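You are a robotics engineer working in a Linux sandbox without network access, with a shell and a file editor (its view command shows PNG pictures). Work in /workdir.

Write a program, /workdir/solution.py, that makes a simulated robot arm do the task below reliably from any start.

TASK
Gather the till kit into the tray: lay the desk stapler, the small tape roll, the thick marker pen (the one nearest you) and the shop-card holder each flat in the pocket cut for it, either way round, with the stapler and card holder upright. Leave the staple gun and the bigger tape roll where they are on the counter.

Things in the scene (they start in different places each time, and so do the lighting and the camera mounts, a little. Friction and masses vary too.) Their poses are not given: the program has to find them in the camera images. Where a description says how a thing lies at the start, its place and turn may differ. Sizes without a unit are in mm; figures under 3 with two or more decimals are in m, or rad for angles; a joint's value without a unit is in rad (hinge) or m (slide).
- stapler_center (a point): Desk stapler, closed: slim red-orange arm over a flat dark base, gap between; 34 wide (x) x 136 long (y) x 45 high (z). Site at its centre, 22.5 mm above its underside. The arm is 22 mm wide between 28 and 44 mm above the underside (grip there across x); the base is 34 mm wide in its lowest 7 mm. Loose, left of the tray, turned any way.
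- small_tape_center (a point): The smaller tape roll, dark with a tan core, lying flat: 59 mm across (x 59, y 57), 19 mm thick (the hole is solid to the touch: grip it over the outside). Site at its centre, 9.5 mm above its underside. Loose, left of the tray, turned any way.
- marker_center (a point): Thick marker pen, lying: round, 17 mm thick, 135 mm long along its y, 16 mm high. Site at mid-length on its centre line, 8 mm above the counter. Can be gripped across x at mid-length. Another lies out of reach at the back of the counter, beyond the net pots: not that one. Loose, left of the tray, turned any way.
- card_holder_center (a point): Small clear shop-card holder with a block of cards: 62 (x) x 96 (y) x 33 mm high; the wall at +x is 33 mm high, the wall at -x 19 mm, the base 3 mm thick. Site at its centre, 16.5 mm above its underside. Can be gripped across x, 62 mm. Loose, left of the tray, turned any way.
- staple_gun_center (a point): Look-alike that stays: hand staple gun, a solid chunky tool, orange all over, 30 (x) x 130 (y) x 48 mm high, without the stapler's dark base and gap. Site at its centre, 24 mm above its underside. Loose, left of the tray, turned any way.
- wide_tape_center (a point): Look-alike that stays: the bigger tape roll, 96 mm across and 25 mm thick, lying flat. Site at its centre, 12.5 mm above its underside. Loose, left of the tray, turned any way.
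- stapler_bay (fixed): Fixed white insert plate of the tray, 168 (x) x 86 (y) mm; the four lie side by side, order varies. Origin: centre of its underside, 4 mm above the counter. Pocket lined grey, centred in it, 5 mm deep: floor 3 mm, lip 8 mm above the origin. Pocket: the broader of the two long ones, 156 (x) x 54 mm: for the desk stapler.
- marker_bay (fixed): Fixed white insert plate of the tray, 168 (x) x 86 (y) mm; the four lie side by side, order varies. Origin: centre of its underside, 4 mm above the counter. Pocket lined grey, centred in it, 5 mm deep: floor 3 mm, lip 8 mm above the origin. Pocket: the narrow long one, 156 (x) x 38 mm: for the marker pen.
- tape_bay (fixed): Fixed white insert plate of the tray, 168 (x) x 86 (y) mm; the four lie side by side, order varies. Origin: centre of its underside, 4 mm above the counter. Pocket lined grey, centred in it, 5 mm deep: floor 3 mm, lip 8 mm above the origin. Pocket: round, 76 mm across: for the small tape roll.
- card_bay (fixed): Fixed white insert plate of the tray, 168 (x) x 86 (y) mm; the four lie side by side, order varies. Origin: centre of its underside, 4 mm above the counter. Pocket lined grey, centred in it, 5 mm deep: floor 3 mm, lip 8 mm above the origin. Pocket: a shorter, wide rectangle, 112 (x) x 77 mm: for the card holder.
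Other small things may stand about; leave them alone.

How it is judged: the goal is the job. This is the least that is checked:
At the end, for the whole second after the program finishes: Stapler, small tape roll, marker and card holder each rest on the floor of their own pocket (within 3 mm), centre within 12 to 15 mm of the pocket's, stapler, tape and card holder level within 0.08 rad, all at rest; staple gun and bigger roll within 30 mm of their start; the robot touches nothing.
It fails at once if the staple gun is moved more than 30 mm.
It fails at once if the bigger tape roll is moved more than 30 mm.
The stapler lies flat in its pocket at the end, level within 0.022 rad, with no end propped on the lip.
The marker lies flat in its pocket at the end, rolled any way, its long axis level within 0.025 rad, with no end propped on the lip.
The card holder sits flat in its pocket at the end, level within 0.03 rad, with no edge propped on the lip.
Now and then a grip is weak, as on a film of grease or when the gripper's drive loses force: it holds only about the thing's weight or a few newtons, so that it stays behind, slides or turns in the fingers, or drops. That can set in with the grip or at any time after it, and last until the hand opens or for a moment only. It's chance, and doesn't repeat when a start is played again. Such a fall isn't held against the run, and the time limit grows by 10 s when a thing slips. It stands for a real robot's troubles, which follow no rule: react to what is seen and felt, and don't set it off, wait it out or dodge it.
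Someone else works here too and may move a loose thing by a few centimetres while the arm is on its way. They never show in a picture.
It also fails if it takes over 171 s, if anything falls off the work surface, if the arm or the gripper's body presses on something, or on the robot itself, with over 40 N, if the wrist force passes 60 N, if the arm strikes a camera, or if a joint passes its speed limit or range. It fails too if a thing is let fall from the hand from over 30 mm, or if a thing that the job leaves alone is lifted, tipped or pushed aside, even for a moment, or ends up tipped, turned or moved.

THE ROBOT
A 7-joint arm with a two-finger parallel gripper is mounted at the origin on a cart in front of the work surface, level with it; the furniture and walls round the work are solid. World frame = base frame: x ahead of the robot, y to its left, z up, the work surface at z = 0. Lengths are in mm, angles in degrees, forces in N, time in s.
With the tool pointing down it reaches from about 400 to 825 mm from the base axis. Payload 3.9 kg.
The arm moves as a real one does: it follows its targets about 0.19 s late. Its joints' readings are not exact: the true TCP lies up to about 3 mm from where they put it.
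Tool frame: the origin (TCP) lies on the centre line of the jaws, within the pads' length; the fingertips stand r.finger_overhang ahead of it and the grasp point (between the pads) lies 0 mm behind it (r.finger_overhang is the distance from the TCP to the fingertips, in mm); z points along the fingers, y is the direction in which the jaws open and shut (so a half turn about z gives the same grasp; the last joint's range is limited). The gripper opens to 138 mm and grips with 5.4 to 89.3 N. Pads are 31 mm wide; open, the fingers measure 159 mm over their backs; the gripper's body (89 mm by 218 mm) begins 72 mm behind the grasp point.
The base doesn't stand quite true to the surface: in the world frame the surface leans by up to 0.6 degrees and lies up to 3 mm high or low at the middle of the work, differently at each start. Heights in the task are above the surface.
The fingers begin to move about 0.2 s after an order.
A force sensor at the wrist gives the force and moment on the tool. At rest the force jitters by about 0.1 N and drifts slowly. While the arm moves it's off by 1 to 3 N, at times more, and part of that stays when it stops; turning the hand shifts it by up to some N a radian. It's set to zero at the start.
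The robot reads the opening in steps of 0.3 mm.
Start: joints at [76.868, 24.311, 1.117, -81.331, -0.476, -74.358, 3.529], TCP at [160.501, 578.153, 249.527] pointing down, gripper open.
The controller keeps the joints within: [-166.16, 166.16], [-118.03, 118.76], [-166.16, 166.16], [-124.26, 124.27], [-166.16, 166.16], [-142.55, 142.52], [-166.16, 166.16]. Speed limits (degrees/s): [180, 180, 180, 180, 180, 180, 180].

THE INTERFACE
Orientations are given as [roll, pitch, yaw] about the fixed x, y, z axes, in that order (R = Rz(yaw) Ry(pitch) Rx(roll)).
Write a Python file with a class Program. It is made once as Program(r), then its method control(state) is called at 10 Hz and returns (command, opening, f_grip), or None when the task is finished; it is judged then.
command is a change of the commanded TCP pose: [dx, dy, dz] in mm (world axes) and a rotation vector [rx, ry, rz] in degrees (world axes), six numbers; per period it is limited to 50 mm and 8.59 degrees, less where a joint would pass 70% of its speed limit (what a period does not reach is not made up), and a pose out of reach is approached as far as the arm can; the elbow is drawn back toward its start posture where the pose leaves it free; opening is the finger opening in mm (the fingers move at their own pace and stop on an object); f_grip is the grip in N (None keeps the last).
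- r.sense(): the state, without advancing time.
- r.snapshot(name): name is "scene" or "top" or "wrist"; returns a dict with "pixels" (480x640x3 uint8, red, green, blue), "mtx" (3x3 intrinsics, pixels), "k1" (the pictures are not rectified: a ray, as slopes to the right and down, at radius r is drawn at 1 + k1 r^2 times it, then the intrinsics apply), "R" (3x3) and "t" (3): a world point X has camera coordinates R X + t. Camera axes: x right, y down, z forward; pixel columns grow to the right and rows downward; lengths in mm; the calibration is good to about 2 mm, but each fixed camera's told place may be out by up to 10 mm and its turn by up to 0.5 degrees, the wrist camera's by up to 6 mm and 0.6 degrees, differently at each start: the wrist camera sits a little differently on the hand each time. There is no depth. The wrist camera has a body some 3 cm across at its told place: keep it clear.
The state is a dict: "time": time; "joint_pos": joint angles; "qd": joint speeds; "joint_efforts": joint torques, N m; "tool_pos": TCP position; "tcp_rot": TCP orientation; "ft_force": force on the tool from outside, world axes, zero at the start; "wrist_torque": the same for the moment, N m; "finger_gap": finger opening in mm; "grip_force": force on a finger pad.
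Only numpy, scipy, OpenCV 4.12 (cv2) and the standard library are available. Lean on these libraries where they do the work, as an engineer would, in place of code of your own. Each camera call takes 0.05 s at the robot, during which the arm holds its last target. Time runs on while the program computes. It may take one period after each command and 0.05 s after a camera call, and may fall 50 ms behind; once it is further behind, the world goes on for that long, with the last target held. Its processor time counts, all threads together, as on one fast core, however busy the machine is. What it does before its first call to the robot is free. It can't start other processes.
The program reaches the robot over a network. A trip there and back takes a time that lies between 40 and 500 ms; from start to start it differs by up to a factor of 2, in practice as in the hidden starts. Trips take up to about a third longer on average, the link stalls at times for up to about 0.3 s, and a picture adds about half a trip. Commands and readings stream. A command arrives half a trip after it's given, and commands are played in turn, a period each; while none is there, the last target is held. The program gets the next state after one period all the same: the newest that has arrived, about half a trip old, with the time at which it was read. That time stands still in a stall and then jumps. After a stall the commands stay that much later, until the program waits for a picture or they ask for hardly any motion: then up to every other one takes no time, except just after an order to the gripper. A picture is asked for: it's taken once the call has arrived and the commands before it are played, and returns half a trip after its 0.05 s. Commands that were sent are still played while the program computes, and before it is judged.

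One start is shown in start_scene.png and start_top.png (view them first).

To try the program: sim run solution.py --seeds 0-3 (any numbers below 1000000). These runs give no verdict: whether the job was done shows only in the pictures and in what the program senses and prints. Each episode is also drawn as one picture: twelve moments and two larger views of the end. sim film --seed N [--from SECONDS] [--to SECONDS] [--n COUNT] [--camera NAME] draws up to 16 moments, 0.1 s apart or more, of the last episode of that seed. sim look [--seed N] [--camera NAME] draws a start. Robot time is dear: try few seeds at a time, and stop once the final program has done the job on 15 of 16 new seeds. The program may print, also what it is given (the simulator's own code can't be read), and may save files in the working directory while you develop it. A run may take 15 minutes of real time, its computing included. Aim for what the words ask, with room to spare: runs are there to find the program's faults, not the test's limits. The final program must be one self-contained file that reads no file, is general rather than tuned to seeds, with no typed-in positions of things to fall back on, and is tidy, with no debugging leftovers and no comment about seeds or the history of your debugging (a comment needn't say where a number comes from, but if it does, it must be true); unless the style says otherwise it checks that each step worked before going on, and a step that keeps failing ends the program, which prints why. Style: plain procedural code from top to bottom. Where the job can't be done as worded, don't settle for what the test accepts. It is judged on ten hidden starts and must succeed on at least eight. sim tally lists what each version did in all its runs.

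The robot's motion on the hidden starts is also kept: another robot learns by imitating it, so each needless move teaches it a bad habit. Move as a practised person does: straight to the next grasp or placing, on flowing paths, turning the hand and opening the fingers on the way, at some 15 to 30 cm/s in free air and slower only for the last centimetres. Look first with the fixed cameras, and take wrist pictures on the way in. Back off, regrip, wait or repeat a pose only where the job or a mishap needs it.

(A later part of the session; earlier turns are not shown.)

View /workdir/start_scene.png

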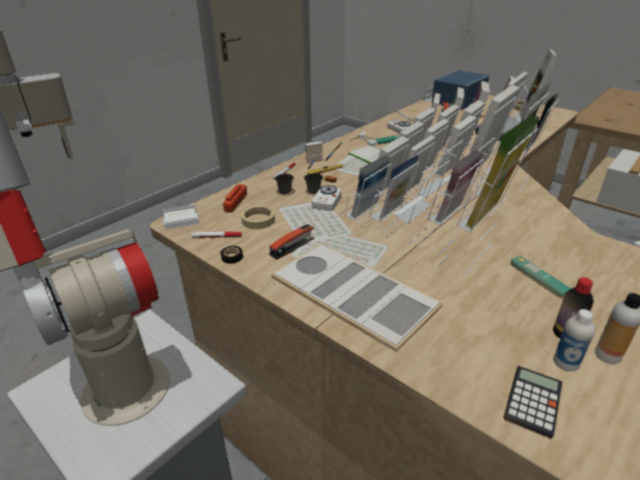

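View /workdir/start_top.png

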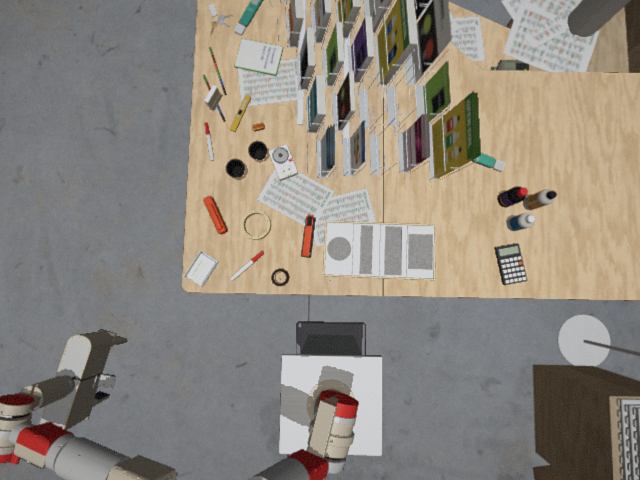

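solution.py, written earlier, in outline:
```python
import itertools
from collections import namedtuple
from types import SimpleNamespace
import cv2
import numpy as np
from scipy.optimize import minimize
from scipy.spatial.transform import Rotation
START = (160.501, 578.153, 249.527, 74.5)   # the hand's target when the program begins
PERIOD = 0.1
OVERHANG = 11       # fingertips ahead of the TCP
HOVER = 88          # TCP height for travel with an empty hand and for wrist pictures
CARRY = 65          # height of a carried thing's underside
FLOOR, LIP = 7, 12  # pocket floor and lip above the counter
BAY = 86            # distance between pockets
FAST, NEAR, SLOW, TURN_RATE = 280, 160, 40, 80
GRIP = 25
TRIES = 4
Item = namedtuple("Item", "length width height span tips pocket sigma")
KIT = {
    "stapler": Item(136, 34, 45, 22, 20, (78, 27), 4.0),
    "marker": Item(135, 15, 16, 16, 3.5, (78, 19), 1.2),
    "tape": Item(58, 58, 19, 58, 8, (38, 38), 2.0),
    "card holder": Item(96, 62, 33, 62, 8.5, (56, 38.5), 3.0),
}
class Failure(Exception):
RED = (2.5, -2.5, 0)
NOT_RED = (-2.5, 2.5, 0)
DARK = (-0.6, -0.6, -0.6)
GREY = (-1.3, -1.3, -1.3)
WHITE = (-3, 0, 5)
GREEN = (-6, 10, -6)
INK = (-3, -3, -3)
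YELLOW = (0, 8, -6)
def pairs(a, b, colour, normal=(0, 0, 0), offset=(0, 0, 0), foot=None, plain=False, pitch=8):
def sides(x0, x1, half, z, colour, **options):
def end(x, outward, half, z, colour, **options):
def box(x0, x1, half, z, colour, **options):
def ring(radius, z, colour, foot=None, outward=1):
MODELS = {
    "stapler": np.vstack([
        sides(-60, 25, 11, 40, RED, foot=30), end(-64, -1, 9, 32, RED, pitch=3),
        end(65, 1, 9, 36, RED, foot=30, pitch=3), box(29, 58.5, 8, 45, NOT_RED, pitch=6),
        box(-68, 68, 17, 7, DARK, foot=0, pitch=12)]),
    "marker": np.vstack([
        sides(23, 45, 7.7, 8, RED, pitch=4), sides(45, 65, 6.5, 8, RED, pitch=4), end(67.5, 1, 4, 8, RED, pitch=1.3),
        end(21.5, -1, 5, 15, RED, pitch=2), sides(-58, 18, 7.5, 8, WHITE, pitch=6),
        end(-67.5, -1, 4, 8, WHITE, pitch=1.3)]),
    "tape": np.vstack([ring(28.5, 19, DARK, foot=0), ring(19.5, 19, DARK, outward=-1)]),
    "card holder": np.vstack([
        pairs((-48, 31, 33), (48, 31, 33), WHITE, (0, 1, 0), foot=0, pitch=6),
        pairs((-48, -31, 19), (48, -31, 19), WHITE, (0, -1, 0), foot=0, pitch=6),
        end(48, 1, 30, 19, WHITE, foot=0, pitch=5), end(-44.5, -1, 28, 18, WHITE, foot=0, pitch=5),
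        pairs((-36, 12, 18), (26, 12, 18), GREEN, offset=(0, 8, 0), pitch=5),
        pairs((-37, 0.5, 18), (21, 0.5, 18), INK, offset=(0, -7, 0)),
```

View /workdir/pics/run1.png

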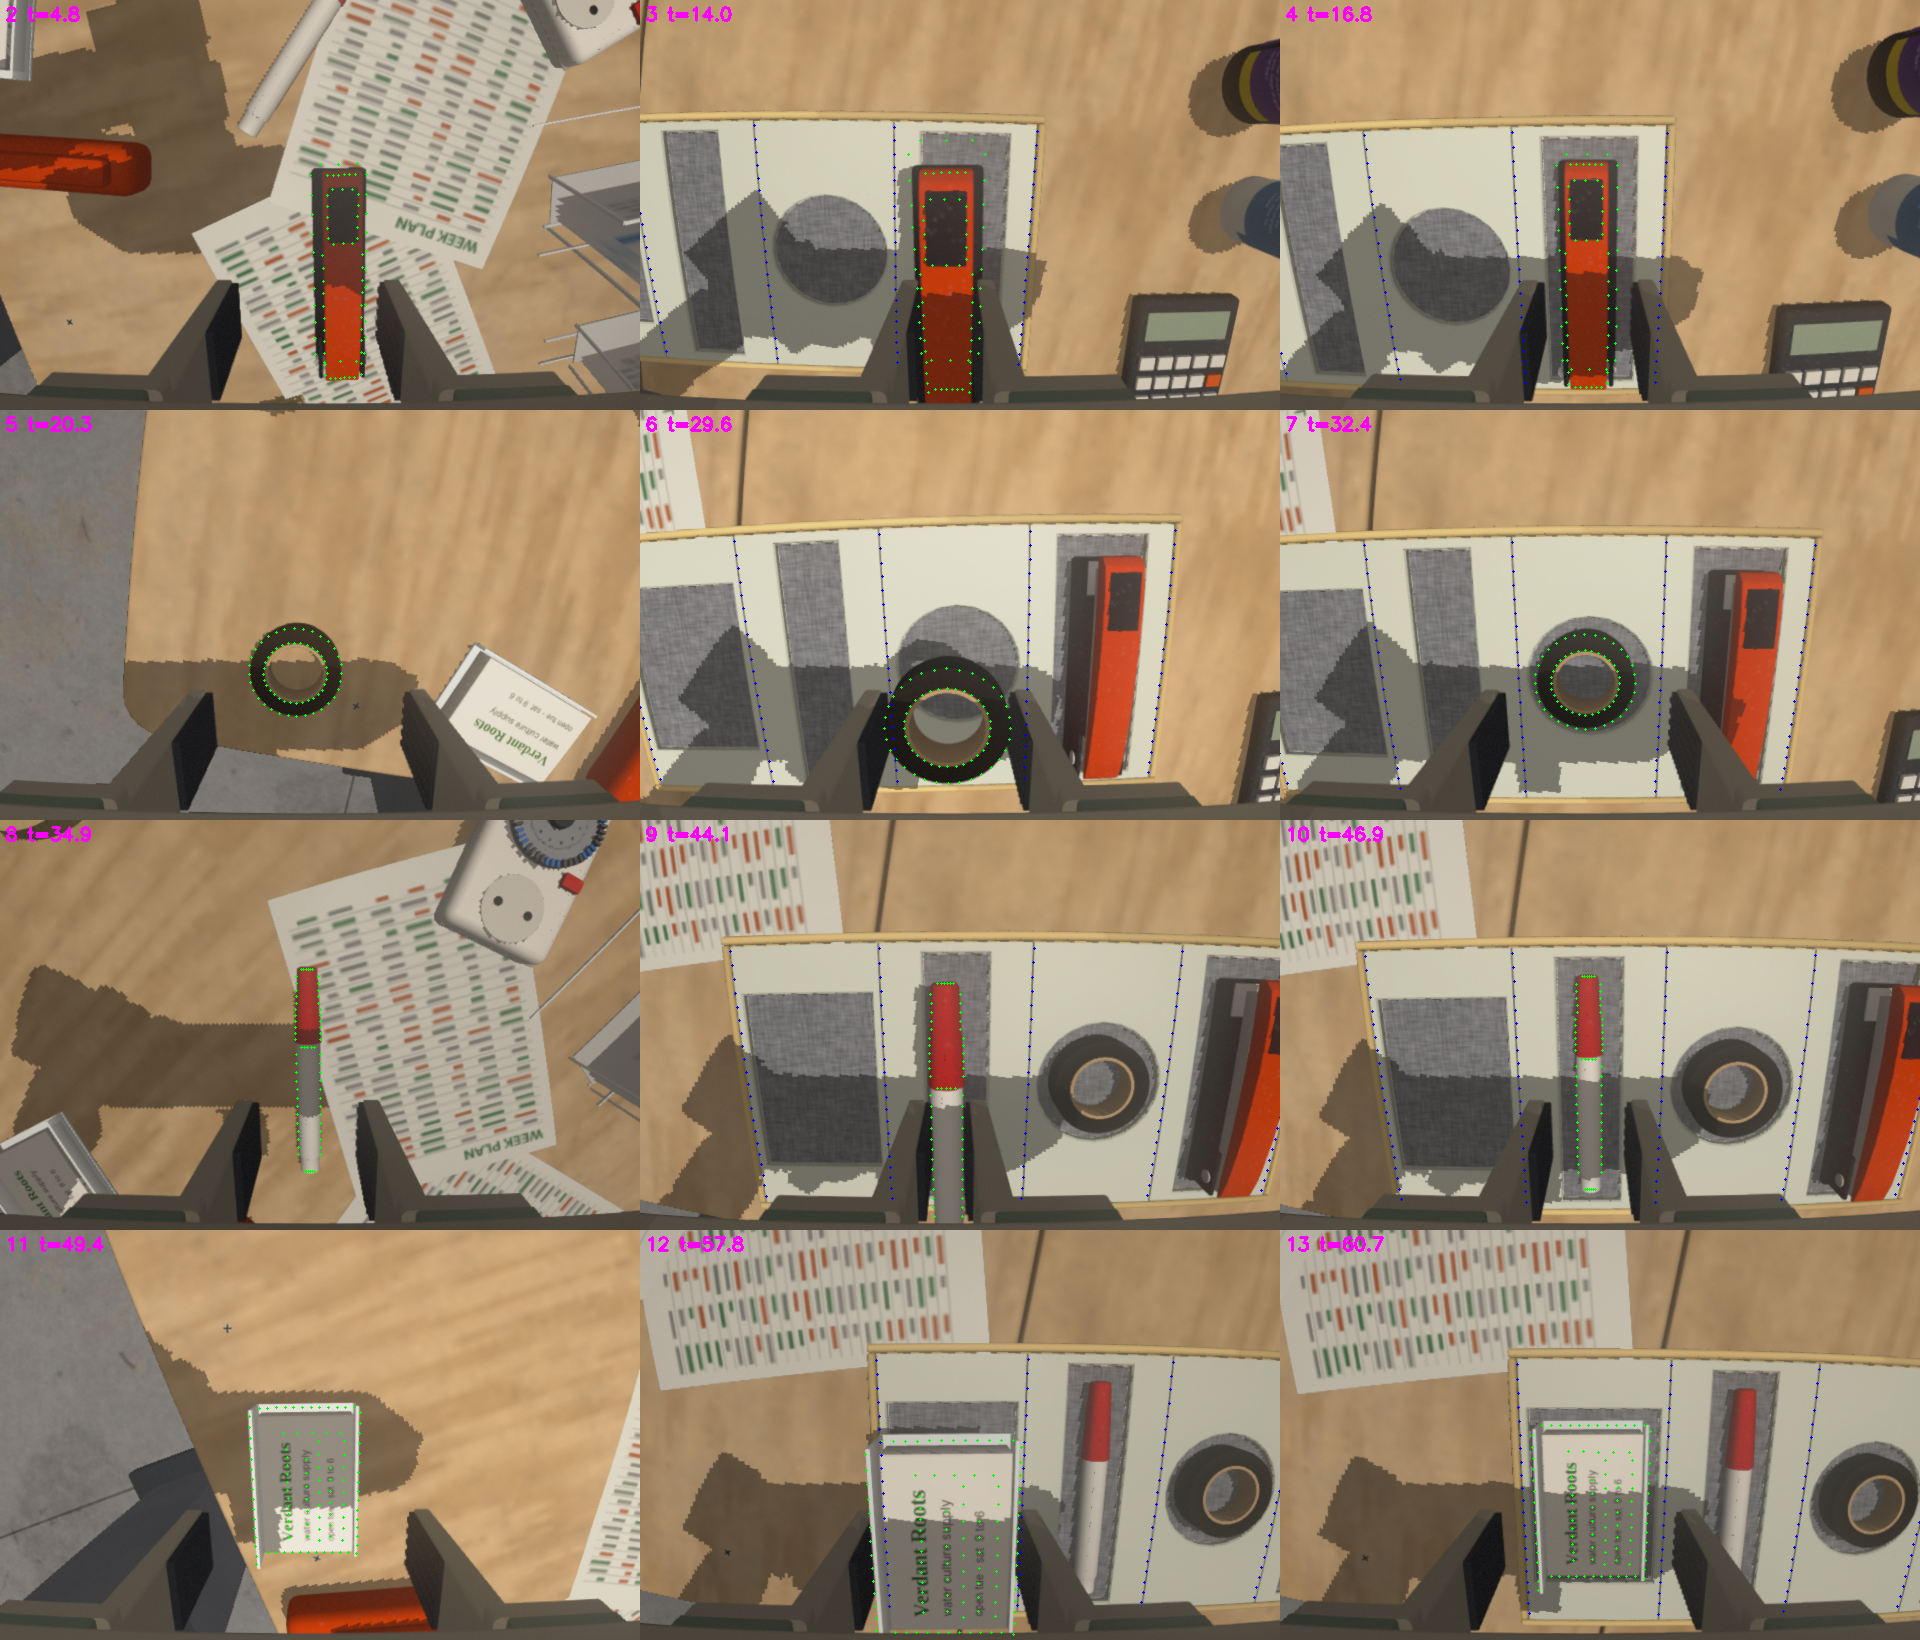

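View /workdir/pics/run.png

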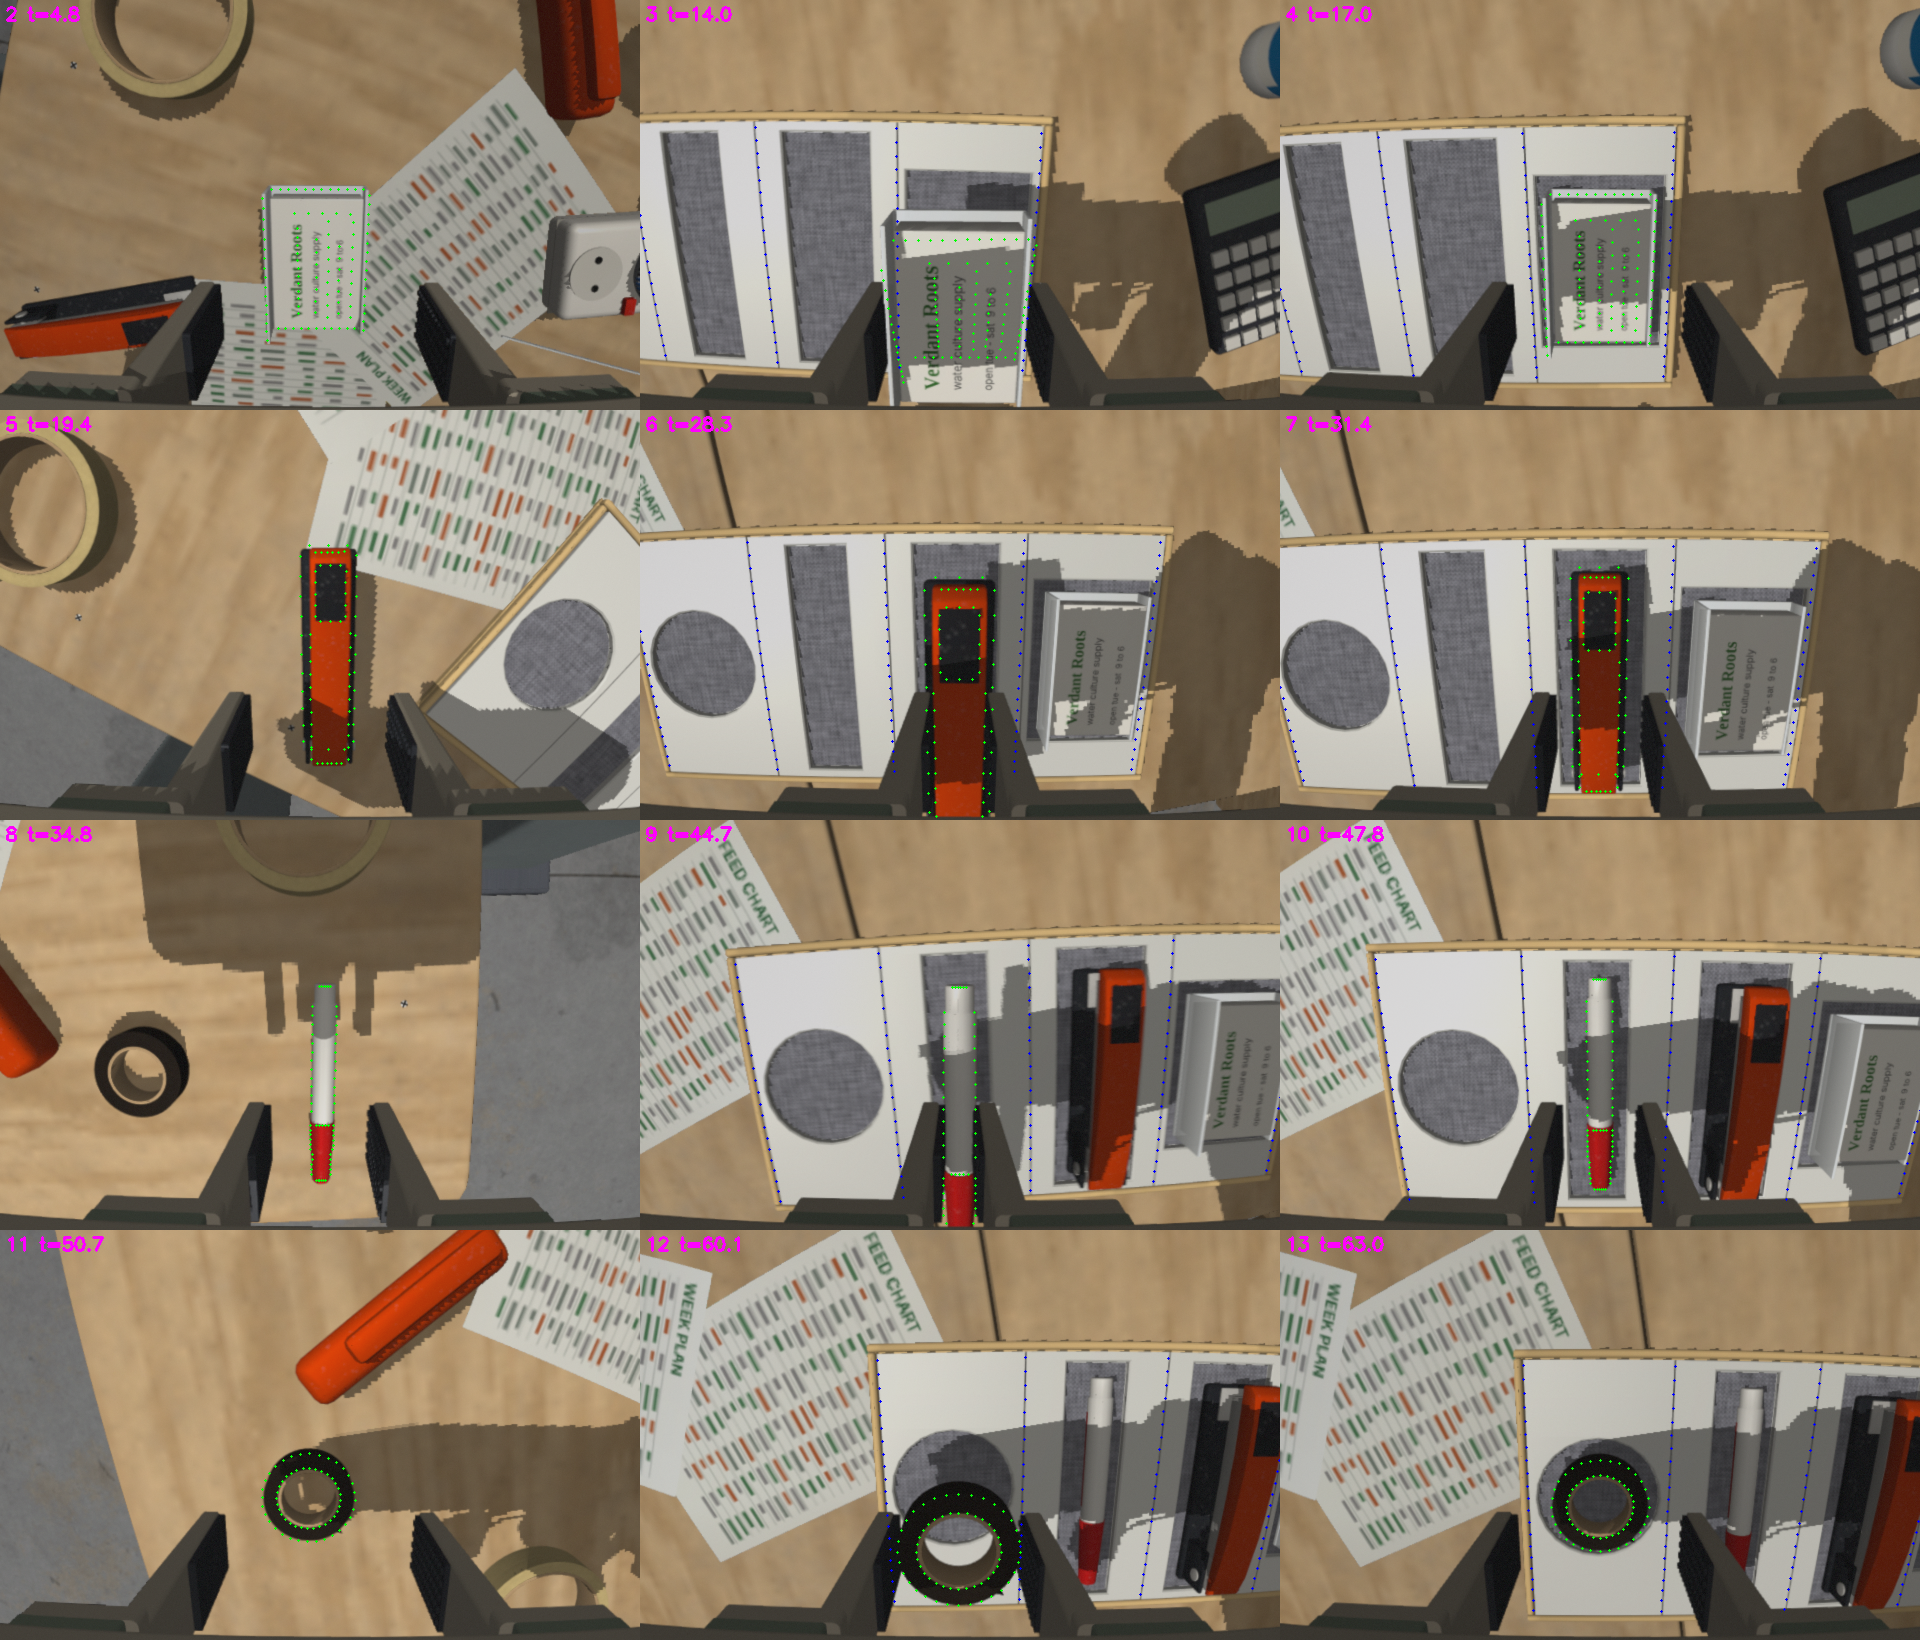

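```bash
cd /workdir; cat > cal.py <<'E'
import pickle
from solution import *
np.set_printoptions(precision=1,suppress=True,linewidth=200)
T={'501.65':{'stapler':-.5,'tape':.8,'marker':-.6,'card holder':1.0},'524.24':{'stapler':-.6,'tape':2.3,'marker':2.1,'card holder':.6}}
for name in KIT:
  m=MODELS[name]
  key=[tuple(np.r_[r[2],r[10:13],(r[3:6] if name!='tape' else np.hypot(*r[:2])*np.ones(1)).round(1), r[0] if r[3] and name!='tape' else 0, r[1] if r[4] and name!='tape' else 0].tolist()) for r in m]
  res={k:[] for k in key if name=='tape' or any(k[4:7])}
  for f in T:
    L=pickle.load(open('data/run_%s.pkl'%f,'rb'))
    for n,t,i,a,r,dt in L['calls']:
        if n=='note_height' and a[0]==name:
            p=L['pics'][i];v=make_view(dict(p,t=p['t']+L['shift']),.8)
            pose=r[0].copy();pose[2]=T[f][name]
            pose,s=refine(v,m,pose,planar(name),[2,1]);print(name,pose,s,refine(v,m,pose,sorted(planar(name)+[2]),[1.5,1])[0][2]-pose[2])
            for k in res:
                sub=m[[q==k for q in key]];ds=np.arange(-4,4,.1);sc=[]
                for d in ds:
                    u=sub.copy();u[:,:3]+=d*u[:,3:6];u[:,10:13]*=.4;sc.append(np.nanmean(responses(v,u,pose[None,:3],turn(pose[3]),.7)))
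                res[k].append((round(float(ds[np.argmax(sc)]),1),round(float(max(sc)),2)))
  for k in res: print('  ',k,res[k])
for f in T:
    L=pickle.load(open('data/run_%s.pkl'%f,'rb'));S=L['st']
    for j in range(1,len(S)):
        if S[j-1][2]==0 and S[j][2]>0: print(S[j][1],[(round(float(s[0]['tool_pos'][2]),1),round(float(s[0]['ft_force'][2]-S[j-6][0]['ft_force'][2]),1)) for s in S[j-1:j+6]])
E
python3 cal.py
```

```text
stapler [587.5  19.7  -0.5  81.6   0. ] 0.7106380951710236 4.373397671547796
stapler [452.4  15.3  -0.6  29.3   0. ] 0.8001746642283905 2.687709487828578
   (40.0, 2.5, -2.5, 0.0, 0.0, -1.0, 0.0, 0.0, -11.0) [(0.1, 0.46), (0.0, 0.56)]
   (40.0, 2.5, -2.5, 0.0, 0.0, 1.0, 0.0, 0.0, 11.0) [(-0.3, 0.48), (0.1, 0.56)]
   (32.0, 2.5, -2.5, 0.0, -1.0, 0.0, 0.0, -64.0, 0.0) [(3.1, 0.56), (1.3, 0.45)]
   (36.0, 2.5, -2.5, 0.0, 1.0, 0.0, 0.0, 65.0, 0.0) [(0.7, 0.26), (1.4, 0.66)]
   (45.0, -2.5, 2.5, 0.0, 0.0, -1.0, 0.0, 0.0, -8.0) [(0.2, 0.34), (-0.5, 0.63)]
   (45.0, -2.5, 2.5, 0.0, 0.0, 1.0, 0.0, 0.0, 8.0) [(-0.4, 0.36), (-0.4, 0.67)]
   (45.0, -2.5, 2.5, 0.0, -1.0, 0.0, 0.0, 29.0, 0.0) [(0.6, 0.37), (-0.4, 0.66)]
   (45.0, -2.5, 2.5, 0.0, 1.0, 0.0, 0.0, 58.5, 0.0) [(-0.1, 0.35), (0.2, 0.66)]
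   (7.0, -0.6, -0.6, -0.6, 0.0, -1.0, 0.0, 0.0, -17.0) [(-0.4, 0.41), (-0.5, 0.41)]
   (7.0, -0.6, -0.6, -0.6, 0.0, 1.0, 0.0, 0.0, 17.0) [(-0.3, 0.48), (-0.4, 0.45)]
   (7.0, -0.6, -0.6, -0.6, -1.0, 0.0, 0.0, -68.0, 0.0) [(2.3, 0.09), (0.6, 0.03)]
   (7.0, -0.6, -0.6, -0.6, 1.0, 0.0, 0.0, 68.0, 0.0) [(-4.0, 0.33), (-2.5, 0.49)]
marker [592.4 163.9  -0.6  46.4   0. ] 0.6659136258638823 6.252112574825329
marker [445.  384.5   2.1  85.4   0. ] 0.8612568195049579 2.8830842161488506
   (8.0, 2.5, -2.5, 0.0, 0.0, -1.0, 0.0, 0.0, -7.7) [(-0.5, 0.41), (-0.6, 0.61)]
   (8.0, 2.5, -2.5, 0.0, 0.0, 1.0, 0.0, 0.0, 7.7) [(-0.4, 0.29), (-0.7, 0.63)]
   (8.0, 2.5, -2.5, 0.0, 0.0, -1.0, 0.0, 0.0, -6.5) [(-0.3, 0.44), (-0.5, 0.64)]
   (8.0, 2.5, -2.5, 0.0, 0.0, 1.0, 0.0, 0.0, 6.5) [(-0.7, 0.36), (-0.5, 0.64)]
   (8.0, 2.5, -2.5, 0.0, 1.0, 0.0, 0.0, 67.5, 0.0) [(-0.1, 0.46), (1.9, 0.55)]
   (15.0, 2.5, -2.5, 0.0, -1.0, 0.0, 0.0, 21.5, 0.0) [(-0.3, 0.4), (-0.1, 0.73)]
   (8.0, -3.0, 0.0, 5.0, 0.0, -1.0, 0.0, 0.0, -7.5) [(-0.3, 0.2), (-0.4, 0.4)]
   (8.0, -3.0, 0.0, 5.0, 0.0, 1.0, 0.0, 0.0, 7.5) [(-0.2, 0.43), (-0.4, 0.41)]
   (8.0, -3.0, 0.0, 5.0, -1.0, 0.0, 0.0, -67.5, 0.0) [(3.6, 0.45), (0.9, 0.42)]
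tape [411.8 376.8   0.8   0.    0. ] 0.8378301858901978 -3.6408214856888197
tape [561.8 364.4   2.3   0.    0. ] 0.8807229995727539 -4.916445302479984
   (19.0, -0.6, -0.6, -0.6, 28.5, 0.0, 0.0) [(-0.5, 0.39), (-0.8, 0.51)]
   (19.0, -0.6, -0.6, -0.6, 19.5, 0.0, 0.0) [(0.3, 0.41), (0.3, 0.47)]
card holder [404.4 227.5   1.   70.9   0. ] 0.911530274611253 2.863429466679999
card holder [576.6 102.8   0.6 108.6   0. ] 0.7359929451575646 -0.2556362296180167
   (33.0, -3.0, 0.0, 5.0, 0.0, 1.0, 0.0, 0.0, 31.0) [(0.4, 0.68), (0.2, 0.42)]
   (19.0, -3.0, 0.0, 5.0, 0.0, -1.0, 0.0, 0.0, -31.0) [(-0.1, 0.62), (-3.7, 0.17)]
   (19.0, -3.0, 0.0, 5.0, 1.0, 0.0, 0.0, 48.0, 0.0) [(0.5, 0.69), (-0.3, 0.64)]
   (18.0, -3.0, 0.0, 5.0, -1.0, 0.0, 0.0, -44.5, 0.0) [(-0.2, 0.48), (3.9, 0.13)]
[ 512.5 -394.2   40.9   10.2] [(43.6, -0.5), (42.3, -0.6), (41.0, -0.8), (40.2, -0.9), (39.6, 3.7), (39.1, 2.2), (38.0, 2.0)]
[ 497.3 -309.    29.5   10.2] [(32.1, -0.5), (30.6, -0.3), (30.1, 0.1), (29.8, -0.1), (29.5, 0.4), (29.4, 0.6), (29.2, 0.5)]
[ 482.2 -223.2   27.5   10.2] [(31.4, -0.6), (29.2, -0.3), (28.3, -0.5), (27.8, -0.3), (27.5, -0.3), (27.2, -0.2), (26.9, -0.3)]
[ 466.7 -137.6   29.9   10.4] [(32.4, -1.0), (30.9, -0.9), (30.3, -1.1), (29.8, -1.3), (29.3, -1.2), (29.0, -0.0), (28.6, -0.1)]
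[ 482.3 -376.    24.    -9.9] [(26.1, -0.4), (24.3, -0.4), (24.0, 10.4), (23.9, 18.7), (23.9, 19.0), (23.9, 19.2), (20.7, 0.1)]
[ 497.  -289.1   34.8   -9.8] [(37.2, -1.3), (35.8, -0.2), (35.5, 1.8), (35.2, 4.0), (34.6, 4.2), (34.0, 3.9), (33.0, 1.0)]
[ 511.3 -204.8   24.9   -9.6] [(28.7, -1.0), (26.6, -0.6), (25.6, -1.2), (25.2, -1.0), (24.9, -1.0), (24.7, -0.6), (24.4, -0.7)]
[ 525.3 -118.8   25.8   -9.6] [(30.0, -1.2), (27.6, -1.1), (26.6, -1.0), (26.2, -0.6), (26.0, -0.8), (26.0, -0.8), (26.0, -0.1)]
```

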